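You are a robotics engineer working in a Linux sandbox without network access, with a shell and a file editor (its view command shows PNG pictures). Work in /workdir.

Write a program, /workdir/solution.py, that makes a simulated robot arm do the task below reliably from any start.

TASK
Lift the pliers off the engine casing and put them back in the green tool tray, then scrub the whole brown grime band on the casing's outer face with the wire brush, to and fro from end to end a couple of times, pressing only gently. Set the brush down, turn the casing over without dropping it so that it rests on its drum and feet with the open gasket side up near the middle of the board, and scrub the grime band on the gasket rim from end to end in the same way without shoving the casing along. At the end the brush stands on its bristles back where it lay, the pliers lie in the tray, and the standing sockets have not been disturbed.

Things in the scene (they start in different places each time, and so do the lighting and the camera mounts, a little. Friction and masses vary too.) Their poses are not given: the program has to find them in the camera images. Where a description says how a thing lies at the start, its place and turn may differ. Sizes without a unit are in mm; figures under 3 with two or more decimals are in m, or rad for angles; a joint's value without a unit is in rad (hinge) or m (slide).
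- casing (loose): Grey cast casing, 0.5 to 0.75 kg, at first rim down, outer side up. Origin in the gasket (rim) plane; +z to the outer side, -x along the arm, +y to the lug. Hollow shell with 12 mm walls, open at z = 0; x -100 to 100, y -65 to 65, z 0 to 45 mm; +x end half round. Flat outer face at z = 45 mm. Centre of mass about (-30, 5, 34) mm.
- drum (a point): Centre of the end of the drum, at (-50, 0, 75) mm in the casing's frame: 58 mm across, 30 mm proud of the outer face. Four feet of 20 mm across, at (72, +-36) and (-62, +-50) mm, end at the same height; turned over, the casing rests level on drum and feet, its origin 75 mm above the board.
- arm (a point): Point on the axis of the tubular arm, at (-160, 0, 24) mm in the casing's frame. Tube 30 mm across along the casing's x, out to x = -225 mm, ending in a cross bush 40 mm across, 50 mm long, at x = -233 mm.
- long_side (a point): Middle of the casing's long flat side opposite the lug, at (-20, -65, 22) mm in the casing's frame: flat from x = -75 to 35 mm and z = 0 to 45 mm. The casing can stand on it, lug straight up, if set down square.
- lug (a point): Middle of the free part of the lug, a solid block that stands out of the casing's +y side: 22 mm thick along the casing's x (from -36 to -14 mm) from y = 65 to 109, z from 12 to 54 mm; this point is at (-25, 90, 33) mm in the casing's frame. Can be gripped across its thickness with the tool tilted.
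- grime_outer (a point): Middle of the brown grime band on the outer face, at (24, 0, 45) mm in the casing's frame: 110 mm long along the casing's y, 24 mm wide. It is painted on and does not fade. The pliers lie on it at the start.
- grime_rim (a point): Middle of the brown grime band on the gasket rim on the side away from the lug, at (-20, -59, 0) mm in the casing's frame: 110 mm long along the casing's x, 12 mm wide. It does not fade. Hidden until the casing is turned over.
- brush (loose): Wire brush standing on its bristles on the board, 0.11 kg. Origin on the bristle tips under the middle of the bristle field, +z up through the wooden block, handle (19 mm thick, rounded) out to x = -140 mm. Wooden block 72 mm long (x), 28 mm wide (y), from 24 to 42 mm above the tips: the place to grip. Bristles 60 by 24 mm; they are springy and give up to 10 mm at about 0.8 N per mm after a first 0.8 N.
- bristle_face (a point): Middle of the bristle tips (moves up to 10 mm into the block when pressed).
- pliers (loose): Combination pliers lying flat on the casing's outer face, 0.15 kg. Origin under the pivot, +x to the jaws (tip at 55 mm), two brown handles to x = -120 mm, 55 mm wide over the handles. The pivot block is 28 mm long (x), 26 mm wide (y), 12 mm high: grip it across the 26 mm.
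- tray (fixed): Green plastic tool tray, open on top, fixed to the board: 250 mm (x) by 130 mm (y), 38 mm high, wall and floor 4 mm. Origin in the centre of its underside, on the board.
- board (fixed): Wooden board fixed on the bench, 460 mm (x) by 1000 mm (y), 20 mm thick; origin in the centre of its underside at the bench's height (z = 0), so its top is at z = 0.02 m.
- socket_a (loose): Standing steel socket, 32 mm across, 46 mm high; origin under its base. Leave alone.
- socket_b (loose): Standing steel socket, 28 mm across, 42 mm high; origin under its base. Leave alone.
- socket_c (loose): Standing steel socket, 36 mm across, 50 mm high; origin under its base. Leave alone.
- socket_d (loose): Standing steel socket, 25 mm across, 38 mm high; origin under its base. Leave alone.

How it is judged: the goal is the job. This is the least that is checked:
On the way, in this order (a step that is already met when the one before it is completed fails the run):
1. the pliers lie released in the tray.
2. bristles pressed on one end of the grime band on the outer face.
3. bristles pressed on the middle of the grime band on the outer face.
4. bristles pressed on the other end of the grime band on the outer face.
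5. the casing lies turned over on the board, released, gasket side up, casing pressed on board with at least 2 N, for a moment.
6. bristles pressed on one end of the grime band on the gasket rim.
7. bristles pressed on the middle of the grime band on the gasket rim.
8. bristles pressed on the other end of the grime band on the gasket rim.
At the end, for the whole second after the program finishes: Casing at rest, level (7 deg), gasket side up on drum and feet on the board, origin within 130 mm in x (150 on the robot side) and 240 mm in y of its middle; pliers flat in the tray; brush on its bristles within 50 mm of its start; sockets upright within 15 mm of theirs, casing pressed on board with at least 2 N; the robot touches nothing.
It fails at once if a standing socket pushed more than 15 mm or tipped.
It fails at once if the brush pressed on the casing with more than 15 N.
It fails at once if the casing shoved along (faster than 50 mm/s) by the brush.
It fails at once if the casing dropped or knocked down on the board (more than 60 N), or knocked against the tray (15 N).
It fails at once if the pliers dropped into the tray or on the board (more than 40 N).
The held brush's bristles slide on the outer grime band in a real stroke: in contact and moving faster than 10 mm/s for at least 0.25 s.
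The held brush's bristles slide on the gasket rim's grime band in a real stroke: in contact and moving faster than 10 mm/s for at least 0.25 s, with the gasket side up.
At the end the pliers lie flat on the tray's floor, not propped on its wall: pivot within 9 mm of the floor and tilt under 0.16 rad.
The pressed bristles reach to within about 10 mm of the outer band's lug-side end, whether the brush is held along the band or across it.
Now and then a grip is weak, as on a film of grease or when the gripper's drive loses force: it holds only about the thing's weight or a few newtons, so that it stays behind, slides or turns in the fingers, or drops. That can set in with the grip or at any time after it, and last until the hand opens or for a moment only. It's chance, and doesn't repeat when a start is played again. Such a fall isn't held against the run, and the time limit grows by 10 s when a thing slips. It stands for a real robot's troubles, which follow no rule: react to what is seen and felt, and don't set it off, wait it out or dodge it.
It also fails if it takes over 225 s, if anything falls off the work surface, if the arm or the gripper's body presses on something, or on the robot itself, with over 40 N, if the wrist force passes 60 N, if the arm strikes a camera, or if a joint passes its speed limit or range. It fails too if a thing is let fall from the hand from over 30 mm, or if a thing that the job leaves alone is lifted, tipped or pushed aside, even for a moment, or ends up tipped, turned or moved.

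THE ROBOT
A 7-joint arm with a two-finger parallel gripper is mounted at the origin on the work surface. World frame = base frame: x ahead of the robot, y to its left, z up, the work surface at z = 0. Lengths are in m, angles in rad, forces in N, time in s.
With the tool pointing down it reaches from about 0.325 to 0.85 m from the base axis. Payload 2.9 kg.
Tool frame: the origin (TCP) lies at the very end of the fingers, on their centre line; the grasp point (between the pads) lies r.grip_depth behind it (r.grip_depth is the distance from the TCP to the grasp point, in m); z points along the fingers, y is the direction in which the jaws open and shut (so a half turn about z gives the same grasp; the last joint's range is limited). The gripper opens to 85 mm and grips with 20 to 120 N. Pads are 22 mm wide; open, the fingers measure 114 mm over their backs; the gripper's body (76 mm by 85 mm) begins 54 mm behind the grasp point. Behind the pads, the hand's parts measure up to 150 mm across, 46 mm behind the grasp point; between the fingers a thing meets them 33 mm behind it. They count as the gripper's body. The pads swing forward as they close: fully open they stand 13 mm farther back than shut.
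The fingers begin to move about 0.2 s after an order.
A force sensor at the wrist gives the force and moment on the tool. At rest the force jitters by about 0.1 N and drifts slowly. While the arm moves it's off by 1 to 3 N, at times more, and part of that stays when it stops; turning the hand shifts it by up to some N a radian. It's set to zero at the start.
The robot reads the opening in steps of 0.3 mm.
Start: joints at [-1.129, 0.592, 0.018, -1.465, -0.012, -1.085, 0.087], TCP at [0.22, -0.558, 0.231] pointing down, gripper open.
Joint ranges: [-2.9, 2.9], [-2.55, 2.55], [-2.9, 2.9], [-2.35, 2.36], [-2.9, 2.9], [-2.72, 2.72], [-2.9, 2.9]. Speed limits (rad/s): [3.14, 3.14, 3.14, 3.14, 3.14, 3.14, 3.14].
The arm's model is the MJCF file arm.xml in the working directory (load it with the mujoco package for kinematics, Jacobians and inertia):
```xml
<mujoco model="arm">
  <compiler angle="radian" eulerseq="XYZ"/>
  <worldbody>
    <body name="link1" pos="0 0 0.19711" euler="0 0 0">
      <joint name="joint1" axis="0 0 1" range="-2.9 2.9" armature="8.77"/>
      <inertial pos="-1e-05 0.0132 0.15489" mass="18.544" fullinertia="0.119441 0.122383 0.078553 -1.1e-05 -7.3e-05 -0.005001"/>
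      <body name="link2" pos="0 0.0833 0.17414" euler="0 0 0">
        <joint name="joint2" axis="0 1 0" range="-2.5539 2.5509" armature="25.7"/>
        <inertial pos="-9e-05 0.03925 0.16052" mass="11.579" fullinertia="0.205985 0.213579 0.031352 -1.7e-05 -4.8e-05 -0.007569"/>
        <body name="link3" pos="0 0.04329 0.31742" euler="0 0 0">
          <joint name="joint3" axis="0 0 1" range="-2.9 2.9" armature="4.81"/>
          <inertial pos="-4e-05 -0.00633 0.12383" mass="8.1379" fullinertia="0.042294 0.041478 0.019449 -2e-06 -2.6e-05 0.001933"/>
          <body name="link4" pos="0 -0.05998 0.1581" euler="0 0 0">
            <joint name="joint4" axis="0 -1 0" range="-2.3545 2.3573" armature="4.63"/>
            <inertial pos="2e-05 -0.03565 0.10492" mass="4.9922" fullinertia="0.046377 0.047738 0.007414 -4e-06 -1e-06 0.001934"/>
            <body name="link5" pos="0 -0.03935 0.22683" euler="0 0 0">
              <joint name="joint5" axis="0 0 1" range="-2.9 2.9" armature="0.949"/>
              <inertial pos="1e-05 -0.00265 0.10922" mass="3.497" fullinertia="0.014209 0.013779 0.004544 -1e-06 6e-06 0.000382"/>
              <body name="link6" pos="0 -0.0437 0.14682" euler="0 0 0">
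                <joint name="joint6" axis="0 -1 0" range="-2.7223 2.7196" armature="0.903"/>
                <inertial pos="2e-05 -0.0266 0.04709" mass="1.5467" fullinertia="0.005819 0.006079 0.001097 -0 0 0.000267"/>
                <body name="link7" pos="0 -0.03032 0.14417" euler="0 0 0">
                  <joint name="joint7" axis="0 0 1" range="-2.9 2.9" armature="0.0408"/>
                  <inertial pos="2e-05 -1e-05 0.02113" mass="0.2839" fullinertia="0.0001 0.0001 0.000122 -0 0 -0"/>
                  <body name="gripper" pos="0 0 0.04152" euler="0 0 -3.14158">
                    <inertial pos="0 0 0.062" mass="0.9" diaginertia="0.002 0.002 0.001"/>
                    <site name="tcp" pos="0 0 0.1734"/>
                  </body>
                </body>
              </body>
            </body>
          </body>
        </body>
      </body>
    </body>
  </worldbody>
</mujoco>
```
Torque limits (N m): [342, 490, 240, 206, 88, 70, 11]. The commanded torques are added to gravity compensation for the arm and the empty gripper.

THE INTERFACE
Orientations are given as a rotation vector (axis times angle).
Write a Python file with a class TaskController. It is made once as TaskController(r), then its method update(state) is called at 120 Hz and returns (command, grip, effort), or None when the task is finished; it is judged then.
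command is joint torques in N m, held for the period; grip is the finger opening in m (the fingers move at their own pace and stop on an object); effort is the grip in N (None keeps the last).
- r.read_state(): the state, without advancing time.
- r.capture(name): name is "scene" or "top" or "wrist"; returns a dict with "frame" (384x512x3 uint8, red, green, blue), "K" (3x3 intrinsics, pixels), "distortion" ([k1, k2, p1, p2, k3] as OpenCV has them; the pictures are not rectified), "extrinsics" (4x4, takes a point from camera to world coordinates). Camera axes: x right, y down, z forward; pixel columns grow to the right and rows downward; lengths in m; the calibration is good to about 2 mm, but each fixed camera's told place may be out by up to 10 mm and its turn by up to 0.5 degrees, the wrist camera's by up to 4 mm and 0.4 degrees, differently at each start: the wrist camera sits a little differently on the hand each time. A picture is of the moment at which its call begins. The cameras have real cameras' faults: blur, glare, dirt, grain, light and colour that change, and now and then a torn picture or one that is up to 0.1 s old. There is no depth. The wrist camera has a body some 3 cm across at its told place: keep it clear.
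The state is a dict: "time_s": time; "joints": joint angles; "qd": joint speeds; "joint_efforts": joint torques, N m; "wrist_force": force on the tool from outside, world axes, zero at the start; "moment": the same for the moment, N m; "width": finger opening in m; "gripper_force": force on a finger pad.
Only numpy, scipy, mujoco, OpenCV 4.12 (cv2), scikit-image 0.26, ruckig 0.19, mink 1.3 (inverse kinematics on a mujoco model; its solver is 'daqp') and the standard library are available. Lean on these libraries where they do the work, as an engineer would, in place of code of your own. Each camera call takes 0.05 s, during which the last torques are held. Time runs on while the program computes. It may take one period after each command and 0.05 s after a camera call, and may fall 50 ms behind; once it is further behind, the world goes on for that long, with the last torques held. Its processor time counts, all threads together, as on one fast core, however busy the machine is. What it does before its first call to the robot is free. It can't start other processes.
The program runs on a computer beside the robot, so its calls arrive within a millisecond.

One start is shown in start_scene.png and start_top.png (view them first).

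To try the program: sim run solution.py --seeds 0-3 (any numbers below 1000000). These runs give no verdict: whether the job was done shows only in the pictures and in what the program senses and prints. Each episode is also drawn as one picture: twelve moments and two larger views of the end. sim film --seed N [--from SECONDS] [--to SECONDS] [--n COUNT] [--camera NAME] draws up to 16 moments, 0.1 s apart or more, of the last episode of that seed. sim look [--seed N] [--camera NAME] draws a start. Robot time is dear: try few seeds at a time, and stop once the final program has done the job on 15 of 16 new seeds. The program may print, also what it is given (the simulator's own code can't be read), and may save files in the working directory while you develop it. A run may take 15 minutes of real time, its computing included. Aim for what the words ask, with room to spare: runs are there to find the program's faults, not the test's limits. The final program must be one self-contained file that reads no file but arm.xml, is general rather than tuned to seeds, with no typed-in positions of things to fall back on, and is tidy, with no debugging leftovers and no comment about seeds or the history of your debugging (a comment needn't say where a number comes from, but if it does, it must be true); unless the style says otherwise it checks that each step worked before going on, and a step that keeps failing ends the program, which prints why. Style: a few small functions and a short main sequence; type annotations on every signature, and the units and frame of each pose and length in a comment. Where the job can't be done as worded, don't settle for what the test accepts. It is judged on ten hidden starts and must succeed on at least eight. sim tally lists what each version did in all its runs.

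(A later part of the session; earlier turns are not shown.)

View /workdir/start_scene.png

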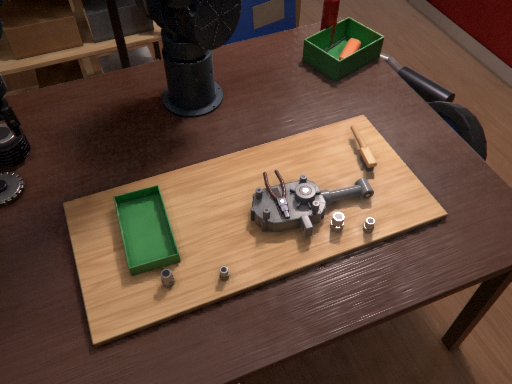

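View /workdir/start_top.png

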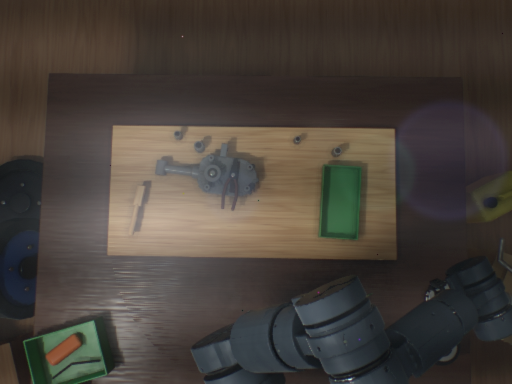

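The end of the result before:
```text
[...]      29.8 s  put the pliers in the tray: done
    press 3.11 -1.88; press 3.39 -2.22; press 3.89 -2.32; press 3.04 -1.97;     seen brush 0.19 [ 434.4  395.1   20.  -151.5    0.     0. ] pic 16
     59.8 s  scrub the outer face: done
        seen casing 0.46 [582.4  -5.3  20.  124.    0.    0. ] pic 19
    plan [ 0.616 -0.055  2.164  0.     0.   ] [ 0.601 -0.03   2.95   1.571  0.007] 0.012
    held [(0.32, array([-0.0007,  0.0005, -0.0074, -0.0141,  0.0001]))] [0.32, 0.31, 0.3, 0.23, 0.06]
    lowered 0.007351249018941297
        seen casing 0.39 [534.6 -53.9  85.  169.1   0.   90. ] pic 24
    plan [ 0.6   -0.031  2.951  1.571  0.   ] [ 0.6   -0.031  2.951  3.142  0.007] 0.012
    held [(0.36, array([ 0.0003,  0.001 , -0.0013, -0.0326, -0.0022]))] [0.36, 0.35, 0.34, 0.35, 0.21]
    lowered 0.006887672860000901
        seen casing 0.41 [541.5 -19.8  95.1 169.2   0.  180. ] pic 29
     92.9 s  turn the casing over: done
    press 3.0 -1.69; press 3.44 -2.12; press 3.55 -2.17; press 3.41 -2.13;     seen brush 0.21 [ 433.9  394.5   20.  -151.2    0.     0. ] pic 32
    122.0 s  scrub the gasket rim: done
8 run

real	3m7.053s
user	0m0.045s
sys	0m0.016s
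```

```bash
cd /workdir; mkdir -p data/b; cp data/r*.pkl data/b/; python dev/sh.py brush 0 6 8 9 10; sim film --seed 1 --from 101 --to 108.6 --n 12
```

View /workdir/pics/m.png

View /workdir/pics/part_1_1.png

```text
picture: /workdir/pics/part_1_1.png
```

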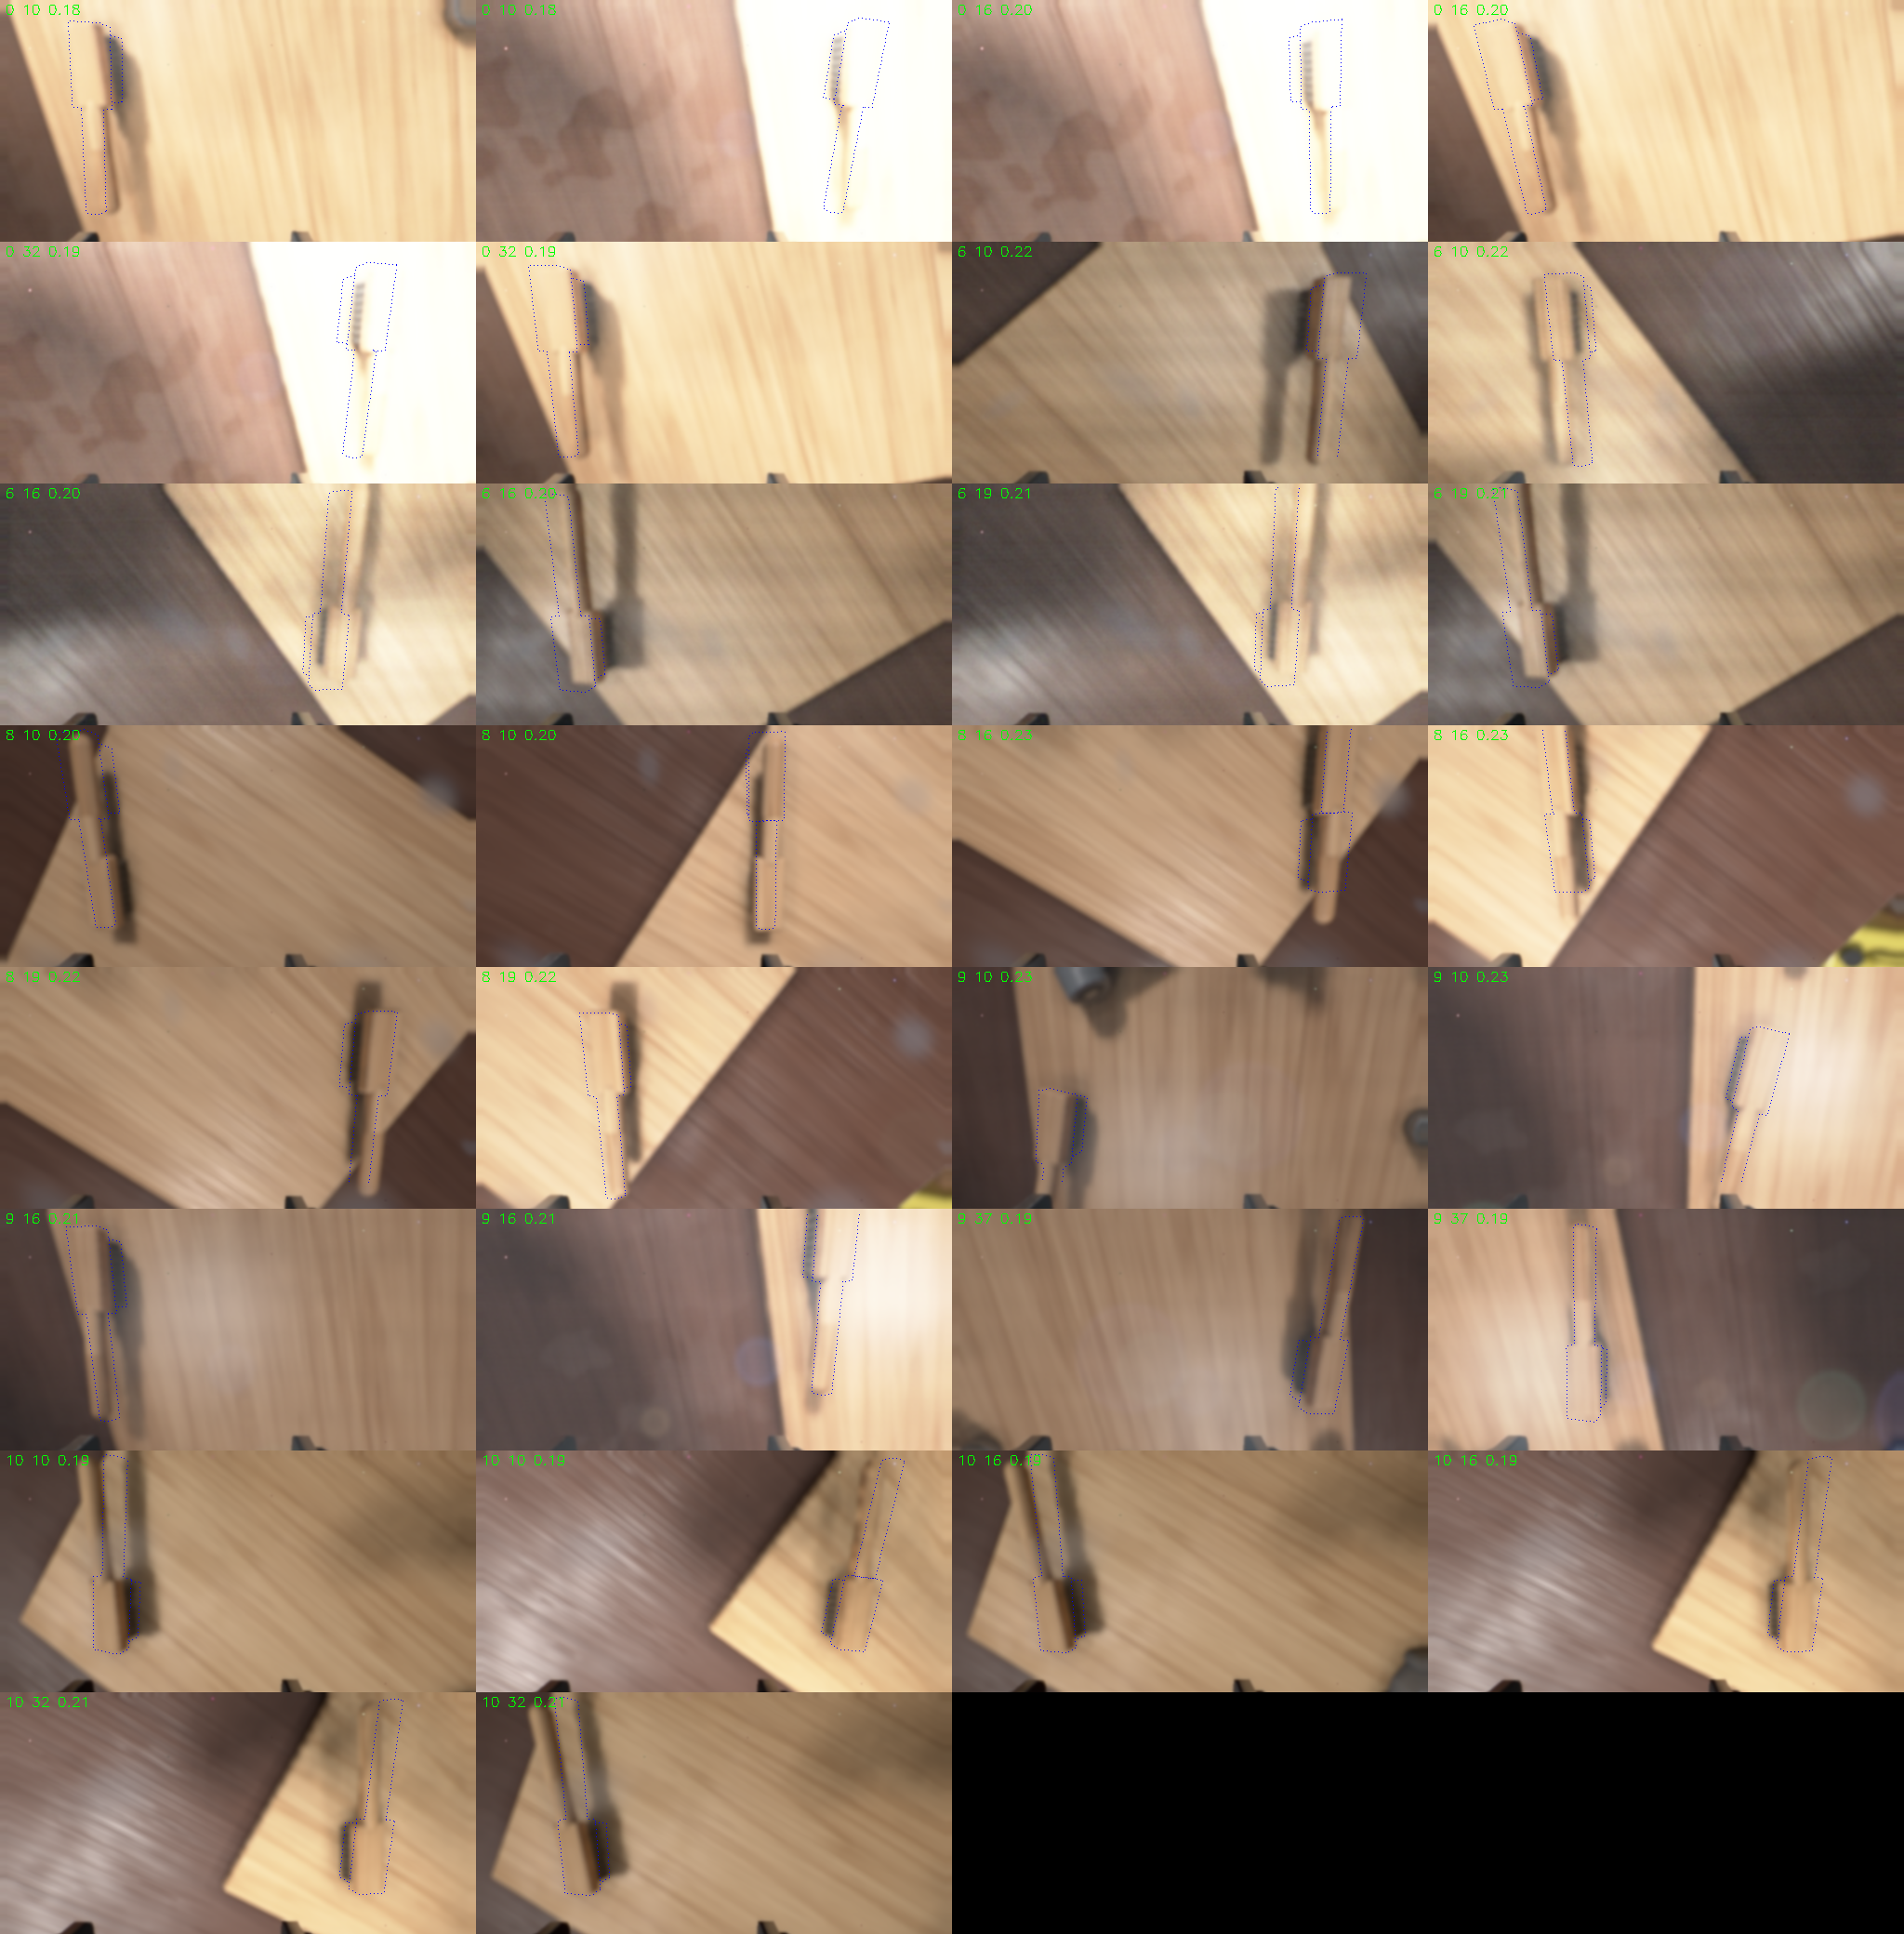

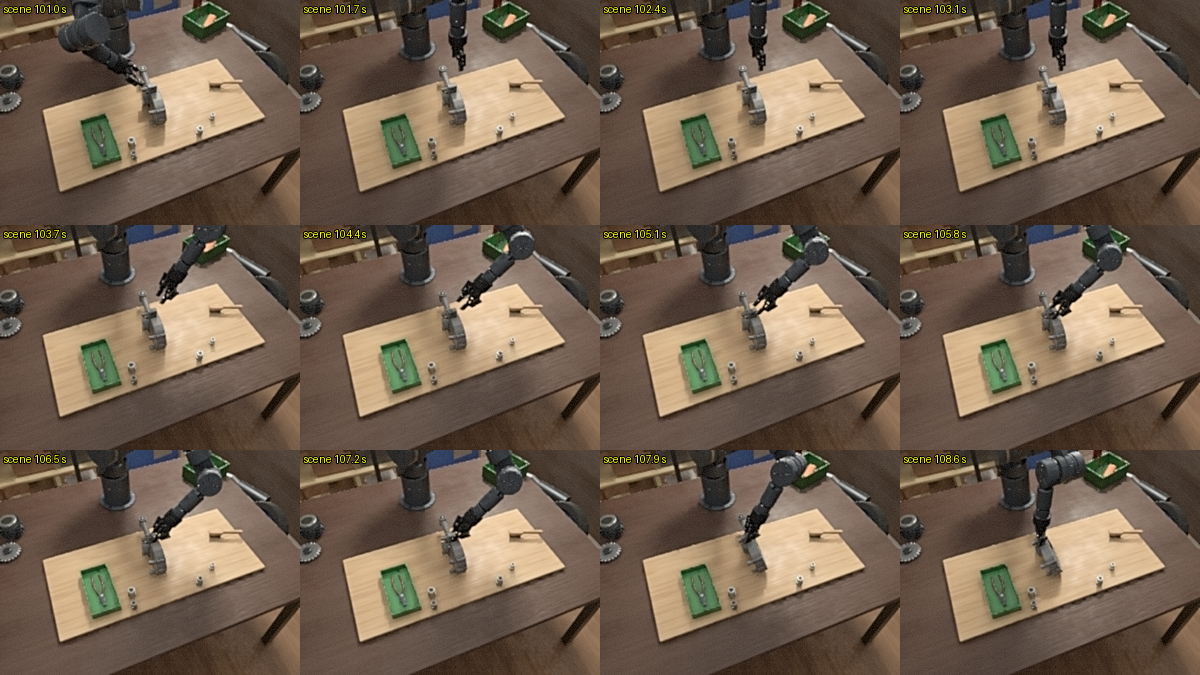

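```bash
cd /workdir; PYTHONPATH=dev python - <<'E'
from ed import ed
s=open('src/20_vision.py').read()
def between(a,b): return s[s.index(a):s.index(b)]
ed('src/20_vision.py',between('    across = np.linalg.norm','def pixel_rates'),'''    across = np.gradient(left + right, axis=1) / 2
    strength = np.maximum(np.linalg.norm(across, axis=2) - np.linalg.norm(left - right, axis=2) / 3, 0)
    # Where no shade marks an edge, a faint one that runs on along the outline counts as much as a strong one.
    steady = np.linalg.norm(cv2.blur(across, (1, 7 if view.camera == "wrist" else 3)), axis=2)
    profiles = 0.8 * (steady / (cv2.dilate(steady, np.ones((1, 7))) + 0.012)) ** 2
    for shade in set(shades) - {"plain"}:
        own = shades == shade
        level = sample(view.shades[shade], pixels[own])
        if shade == "wood":
            profiles[own] *= np.roll(level, 5 if view.camera == "wrist" else 2, axis=1)
        else:
            fall = np.maximum(cv2.blur(-np.gradient(level, axis=1), (3, 1)), 0)
            profiles[own] = strength[own] / (strength[own] + 0.04) * (0.15 + 0.85 * fall / (fall + 0.04))
    profiles[shades == "bristle"] *= 2.5
    return profiles


''','''np.clip(gloom / 0.8 - 0.2, 0, 1) * bare''','''np.clip(gloom + 2 * paling - 0.15, 0, 1) * np.clip(gloom / 0.15, 0, 1) * bare''',
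between('        light = self.shades["bright"] / 1.5','        self.shades["bare"]'),'''        small, weight = self.log[::4, ::4], bare[::4, ::4] + np.float32(1e-3)
        for _ in range(3):  # the board's own colour, with shadows left out
            level = cv2.GaussianBlur(small * weight[..., None], (0, 0), len(margin))
            level /= cv2.GaussianBlur(weight, (0, 0), len(margin))[..., None]
            weight = bare[::4, ::4] * ((level - small).mean(axis=2) < 0.08) + np.float32(1e-3)
        loss = cv2.resize(level, bare.shape[::-1]) - self.log
        gloom, paling = loss.mean(axis=2), loss[..., 0] - loss[..., 2]
''','[("edges", "wood", 1.0), ("wood", "wood", 1.0)','[("edges", "plain", 1.0), ("wood", "plain", 0.7)','{"wood": 0.005','{"plain": 0.005')
ed('src/10_shapes.py','wood=[box((-36, 36), (-14, 14), (24, 42)), rod((-36, 0, 33), (-139, 0, 33), 9.5)],','plain=[box((-36, 36), (-14, 14), (24, 41)), rod((-36, 0, 33), (-139, 0, 33), 9.5)],\n    wood=[box((-36, 36), (-13, 13), (41.5, 42))],')
E
cat > dev/m4.py <<'E'
from vz import *
ims=[]
for s in sys.argv[1:]:
    log,pics,found,c=pickle.load(open(f'data/b/r{s}.pkl','rb'));cell=Cell.__new__(Cell);vars(cell).update(c)
    for n,w,sc,k in [f for f in found if f[0]=='brush'][:3]:
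        V=[View(n,cs,cell.mounts,o) for n,cs,o,t in pics[k-3:k]]
        cell.casing=[f[1] for f in found if f[0]=='casing' and f[3]<=k][-1]
        for v in V: v.single_out_brush(cell.board,cell.things(CASING,TRAY,SOCKET))
        R=[fit(BRUSH,g,V,.008,rounds=2) for g in islice(candidates(BRUSH,BRUSH.resting(),V,~away_from(w[None,:3,3],.15)),6)]
        r=fit(BRUSH,best(R).where,V,.003);print(s,k,ps(r.where)[[0,1,3]],round(r.score,2),[(int(x.evidence),int(1e3*np.linalg.norm(x.where[:3,3]-r.where[:3,3]))) for x in R])
        for v in V[:2]:
            u=int(np.clip(v.project(apply(r.where,[-.04,0,.03]))[0],65,447));ims.append(draw(v,[(BRUSH,r.where)],1)[:250,u-65:u+65])
grid([cv2.resize(i,None,fx=1.25,fy=1.25) for i in ims],12,'pics/m.png')
E
python dev/m4.py 0 4 6 7 8 9 10 2 3 5
```

View /workdir/pics/m.png

```text
0 10 [ 422.6 -252.8   83.8] 0.27 [(81, 0), (68, 0), (61, 0), (26, 4), (37, 19), (34, 25)]
0 16 [ 419.4 -253.7   79.8] 0.31 [(97, 0), (72, 0), (27, 6), (47, 4), (68, 25), (13, 11)]
0 32 [ 420.6 -255.2   71.9] 0.29 [(71, 0), (67, 1), (60, 0), (61, 1), (49, 30), (34, 4)]
4 10 [ 454.   417.4 -157.3] 0.41 [(137, 0), (79, 35), (100, 1), (75, 26), (68, 36), (51, 97)]
4 16 [ 453.2  418.7 -157.3] 0.39 [(125, 0), (93, 1), (79, 35), (67, 27), (60, 37), (65, 2)]
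4 32 [ 452.5  419.4 -158.2] 0.38 [(127, 0), (95, 1), (77, 37), (68, 27), (58, 38), (66, 1)]
6 10 [ 379.3 -329.  -127.3] 0.44 [(154, 0), (122, 0), (64, 1), (57, 78), (44, 7), (77, 119)]
6 16 [ 378.  -328.1 -132.7] 0.36 [(118, 0), (108, 0), (85, 2), (63, 4), (80, 124), (39, 11)]
6 19 [ 376.  -325.8   53.3] 0.38 [(103, 0), (91, 2), (107, 0), (63, 3), (74, 124), (67, 87)]
7 10 [472.5 372.5 -75.4] 0.44 [(161, 0), (122, 0), (91, 30), (44, 12), (93, 1), (81, 27)]
7 16 [471.6 372.3 -76. ] 0.39 [(130, 0), (99, 1), (72, 26), (76, 1), (50, 4), (74, 28)]
7 37 [472.  373.  -75.8] 0.44 [(161, 0), (121, 0), (91, 30), (43, 13), (96, 1), (81, 25)]
8 10 [ 568.  -417.    32.8] 0.35 [(77, 72), (108, 0), (76, 102), (74, 34), (83, 29), (87, 22)]
8 16 [ 569.  -417.    39.3] 0.37 [(122, 0), (72, 69), (62, 101), (78, 36), (79, 37), (67, 72)]
8 19 [ 568.9 -417.6   41.3] 0.37 [(121, 0), (72, 71), (83, 34), (70, 33), (74, 102), (64, 35)]
9 10 [ 380.5 -197.3   76.3] 0.39 [(112, 0), (91, 1), (80, 17), (70, 7), (75, 29), (89, 0)]
9 16 [ 382.4 -198.8   76.5] 0.41 [(138, 0), (103, 0), (109, 23), (78, 24), (63, 6), (91, 1)]
9 37 [ 383.1 -196.4   75.8] 0.34 [(113, 1), (83, 6), (52, 2), (61, 20), (87, 39), (76, 39)]
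10 10 [ 429.2  400.7 -140. ] 0.38 [(131, 0), (110, 1), (103, 0), (63, 3), (55, 1), (58, 2)]
10 16 [ 431.   396.6 -140.8] 0.4 [(137, 0), (114, 1), (49, 12), (90, 0), (46, 3), (61, 1)]
10 32 [ 430.7  396.6 -140.8] 0.39 [(99, 1), (132, 1), (111, 1), (43, 3), (83, 2), (54, 37)]
2 11 [ 450.6 -445.2 -163.3] 0.34 [(111, 0), (88, 0), (64, 18), (53, 31), (44, 99), (51, 29)]
2 27 [ 450.1 -446.8 -162.8] 0.33 [(107, 0), (89, 0), (78, 0), (48, 33), (44, 100), (61, 6)]
3 11 [ 476.8 -393.5  -35.4] 0.38 [(145, 0), (58, 104), (111, 0), (97, 18), (92, 1), (57, 36)]
3 27 [ 476.2 -395.1  -35.4] 0.4 [(147, 0), (55, 106), (112, 0), (68, 39), (61, 35), (83, 3)]
5 11 [ 500.4 -276.1  -42.3] 0.35 [(117, 0), (95, 0), (50, 3), (44, 116), (36, 117), (53, 40)]
5 27 [ 497.4 -277.3  -43.5] 0.37 [(99, 0), (78, 1), (51, 38), (80, 0), (41, 105), (24, 38)]
```

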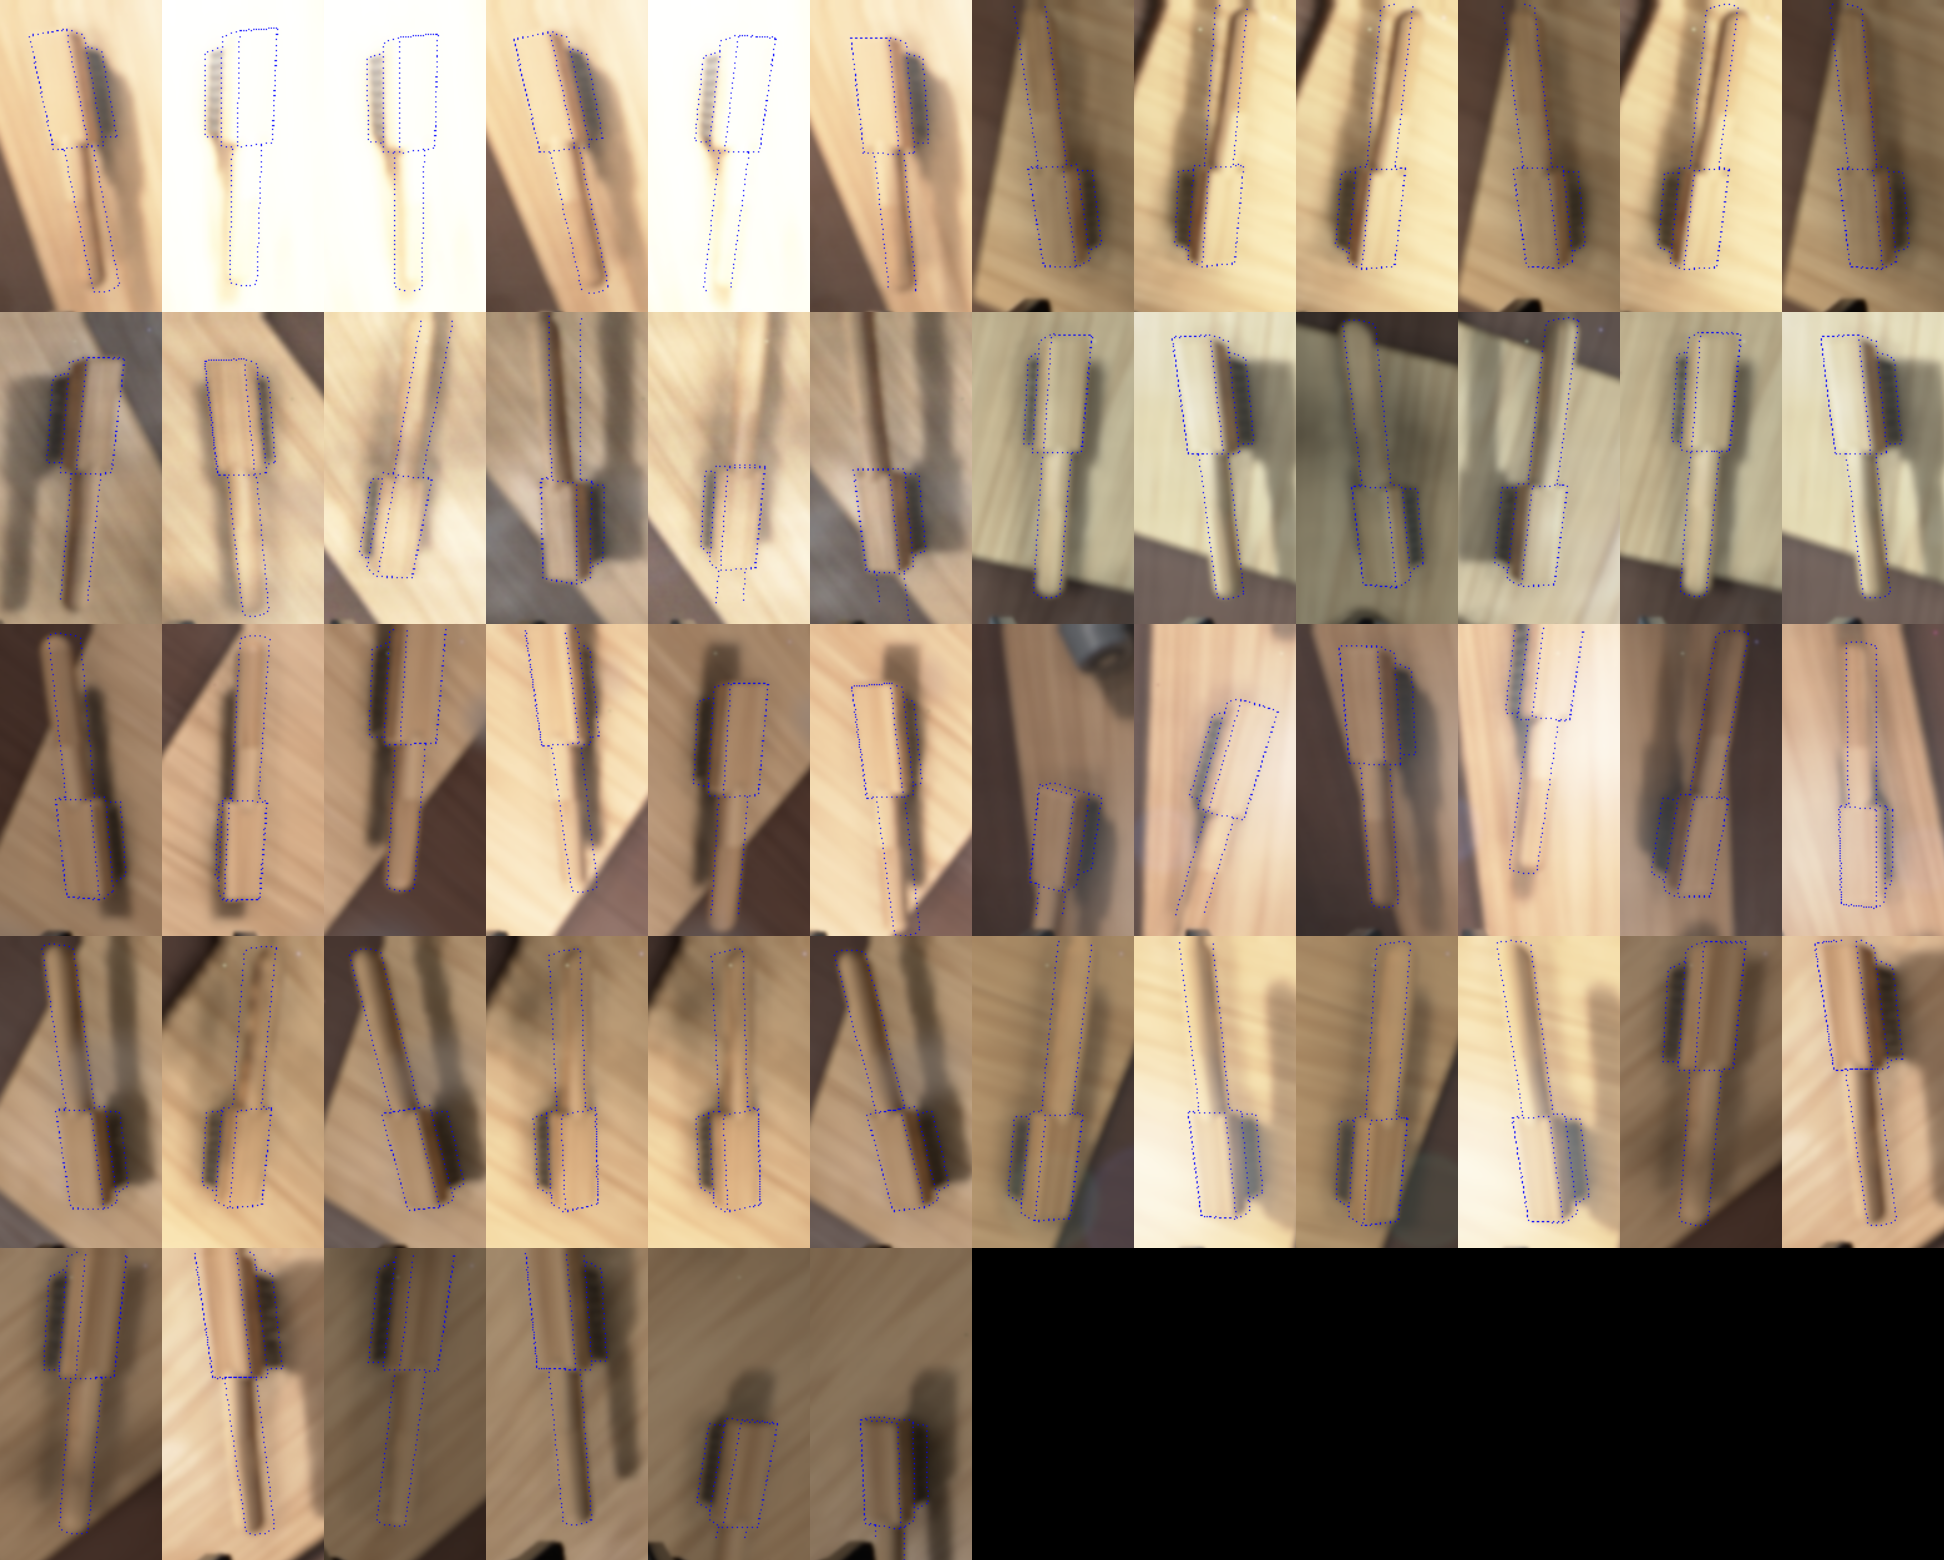

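```bash
cd /workdir; cat > dev/m5.py <<'E'
from vz import *
ims=[];kin=Kinematics();E=[]
class R: grip_depth=.0187
for s in (0,2,3,4,5,7,9,10):
    log,pics,found,c=pickle.load(open(f'data/b/r{s}.pkl','rb'));cell=Cell.__new__(Cell);vars(cell).update(c);cell.robot=R
    ks=[]
    for k,(n,cs,o,t) in enumerate(pics):
        l=min(log,key=lambda l:abs(l['time_s']-t))
        if n=='wrist' and l['held']: ks.append((k,l))
    for (k,l),a in zip(ks[-2:],(0,90)):
        V=[View(n,cs,cell.mounts,o) for n,cs,o,t in pics[k:k+2]];T=kin.forward(l['joints'])
        tilt=90-round(np.degrees(np.arccos(-T[2,2])))
        ex=T@np.linalg.inv(lug_hold(cell,np.radians(a+tilt),-1))
        r=best(fit(CASING, ex @ frame(LUG, roll=slip) @ frame(-LUG), V, 0.008, ROLLING, rounds=2) for slip in (-.1,.1,.3,-.3));r=fit(CASING,r.where,V,.004,ROLLING)
        d=(stance_of(r.where)-stance_of(ex))*[1e3,1e3,57.3,57.3,1e3];E.append(d);print(s,a,tilt,round(r.score,2),d.round(1))
        if s in (0,7,9,4): ims+=[draw(V[0],[(CASING,r.where)],1),draw(V[1],[(CASING,r.where)],2)[250:560,300:812]]
print(np.mean(E,0),np.std(E,0));grid(ims,4,'pics/m.png')
E
python dev/m5.py | tail -1;PYTHONPATH=dev python - <<'E'
from ed import ed
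ed('src/10_shapes.py','''    bright=[rod((-50, 0, 74.9), (-50, 0, 75.1), 9)])''','''    bright=[rod((-50, 0, 74.9), (-50, 0, 75.1), 9)],
    plain=[rod((-50, 0, 74.9), (-50, 0, 75.1), 29), box((12, 36), (-55, 55), (44.9, 45.1)),
           box((-75, 35), (-65, -53), (-0.1, 0.1)), box((-36, -14), (65, 109), (12, 54))])''')
E
python dev/m5.py
```

View /workdir/pics/m.png

```text
[-1.1577  0.8039 -0.4484 -0.5505 -1.3855] [2.3737 1.8676 0.4639 1.9437 3.8741]
0 0 45 0.31 [-0.2 -1.7 -0.1  0.2 -0.5]
0 90 45 0.39 [-0.   0.8 -0.  -2.2 -3.3]
2 0 45 0.37 [-0.1 -0.8  0.   0.2 -0.2]
2 90 45 0.4 [ 0.7 -1.2  0.3  1.1  1.4]
3 0 33 0.38 [-0.3 -1.9  0.1  1.4 -0.2]
3 90 45 0.34 [ -7.5   4.3  -0.5  -5.8 -12.7]
4 0 45 0.36 [ 0.5 -0.5 -0.3  1.3  0.7]
4 90 45 0.36 [-0.4  1.7  0.1 -0.  -4.4]
5 0 33 0.39 [-0.8 -2.5 -0.5  0.6 -0.5]
5 90 45 0.38 [-0.6  0.8 -0.6 -2.6 -4.8]
7 0 45 0.31 [ 1.1  8.1 -0.5  4.8 -1. ]
7 90 45 0.34 [-3.3 -0.1  0.6 -1.5 -4.3]
9 0 45 0.27 [-0.5  1.9 -1.2  0.6 -1.6]
9 90 45 0.29 [ 0.  -0.9 -0.3  1.5 -3.4]
10 0 45 0.37 [ 0.3 -0.3  0.1  0.4 -0.4]
10 90 45 0.4 [ 0.2  1.1 -0.1 -1.9 -2.6]
[-0.6867  0.5375 -0.1879 -0.1278 -2.3607] [1.9825 2.5408 0.4012 2.2715 3.248 ]
```

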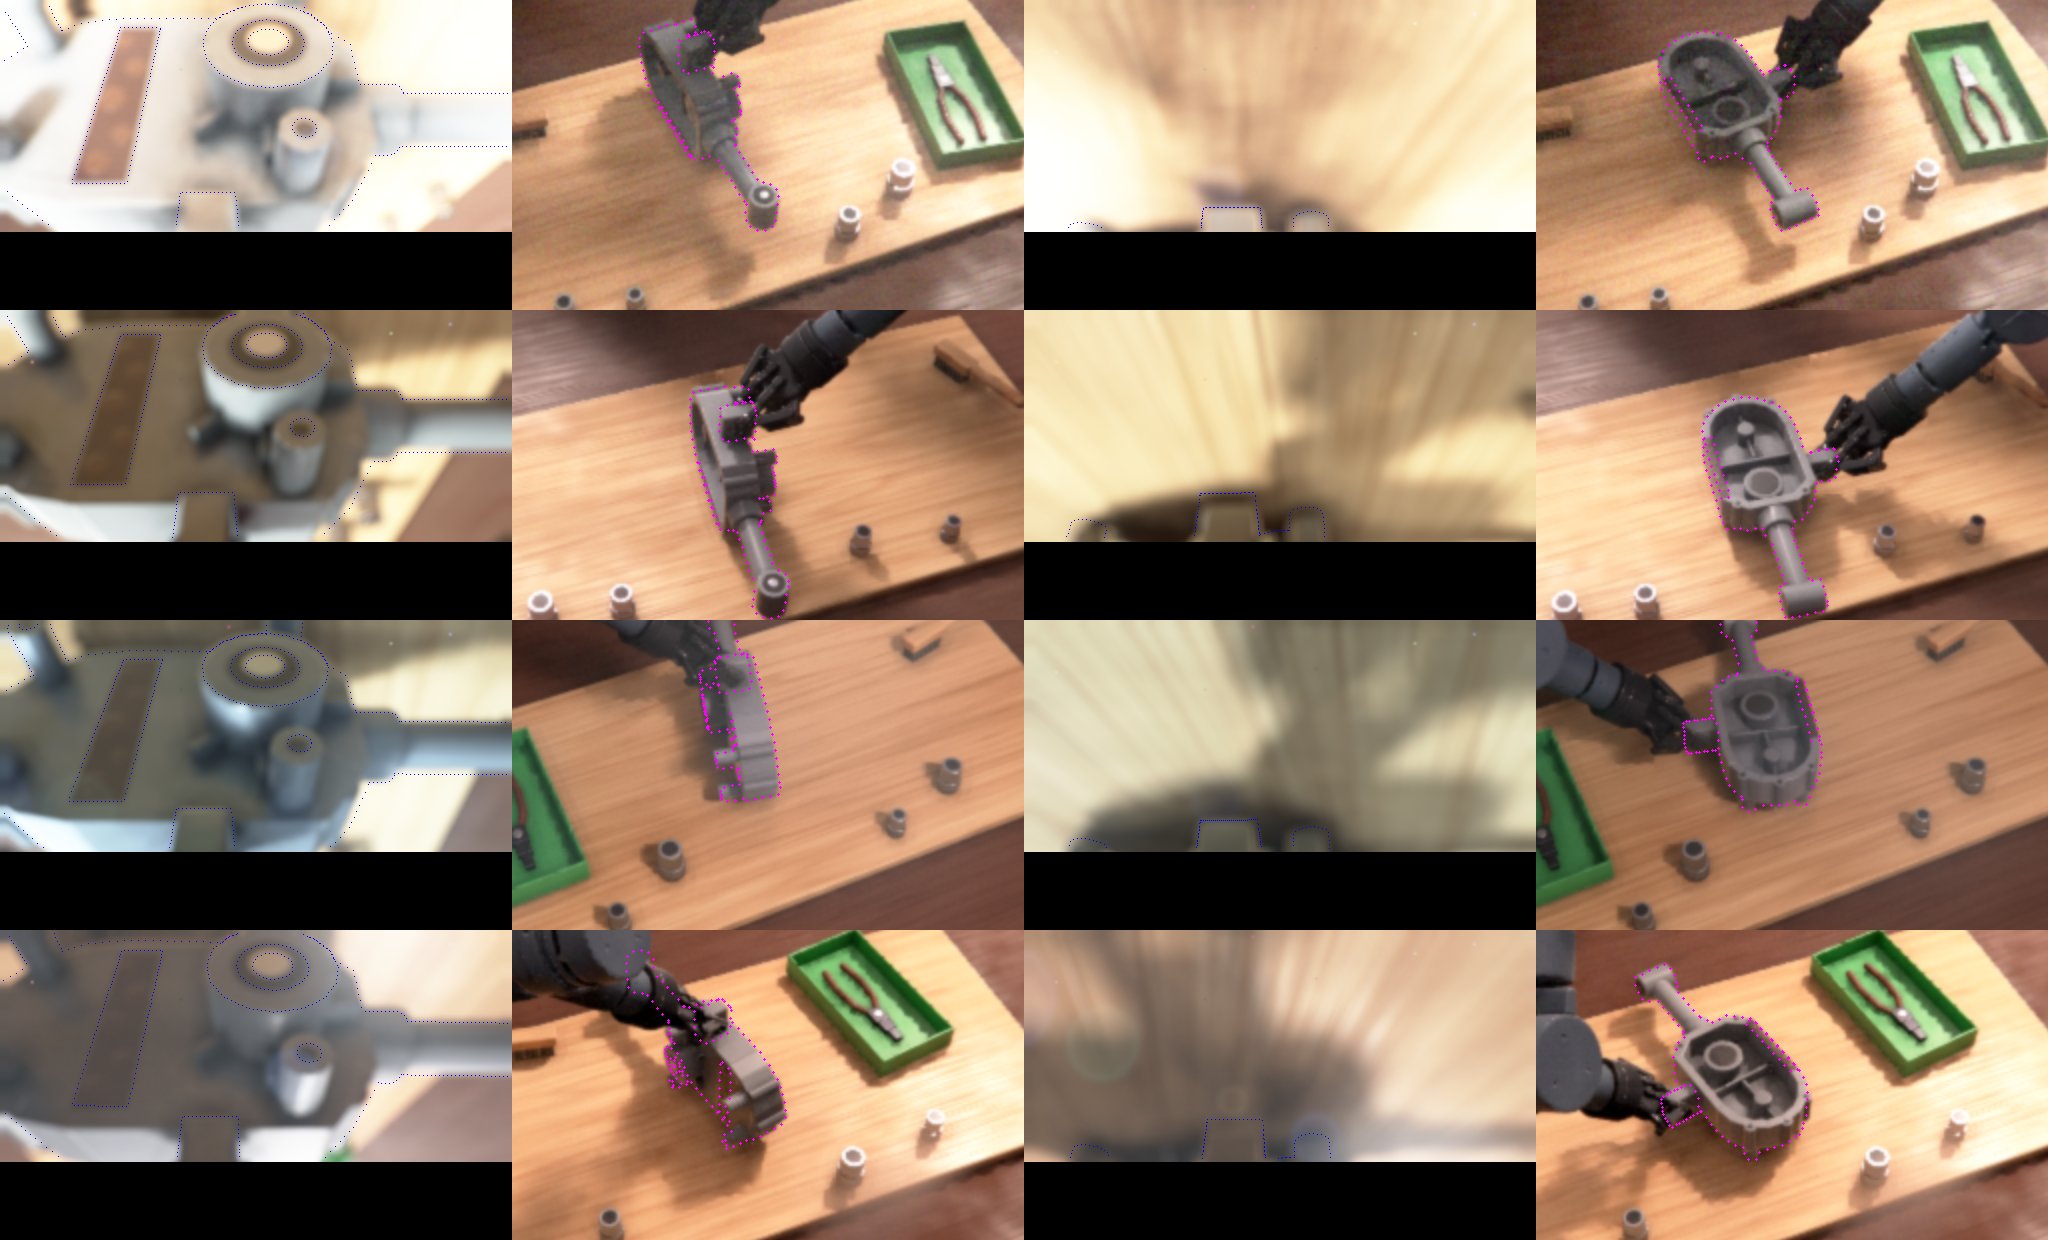

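```bash
cd /workdir; python dev/pl.py 7 66 102; sim film --seed 1 --from 106.2 --to 108.6 --n 12 --camera wrist
```

View /workdir/pics/pl0.png

View /workdir/pics/part_2_1.png

```text
picture: /workdir/pics/part_2_1.png
```

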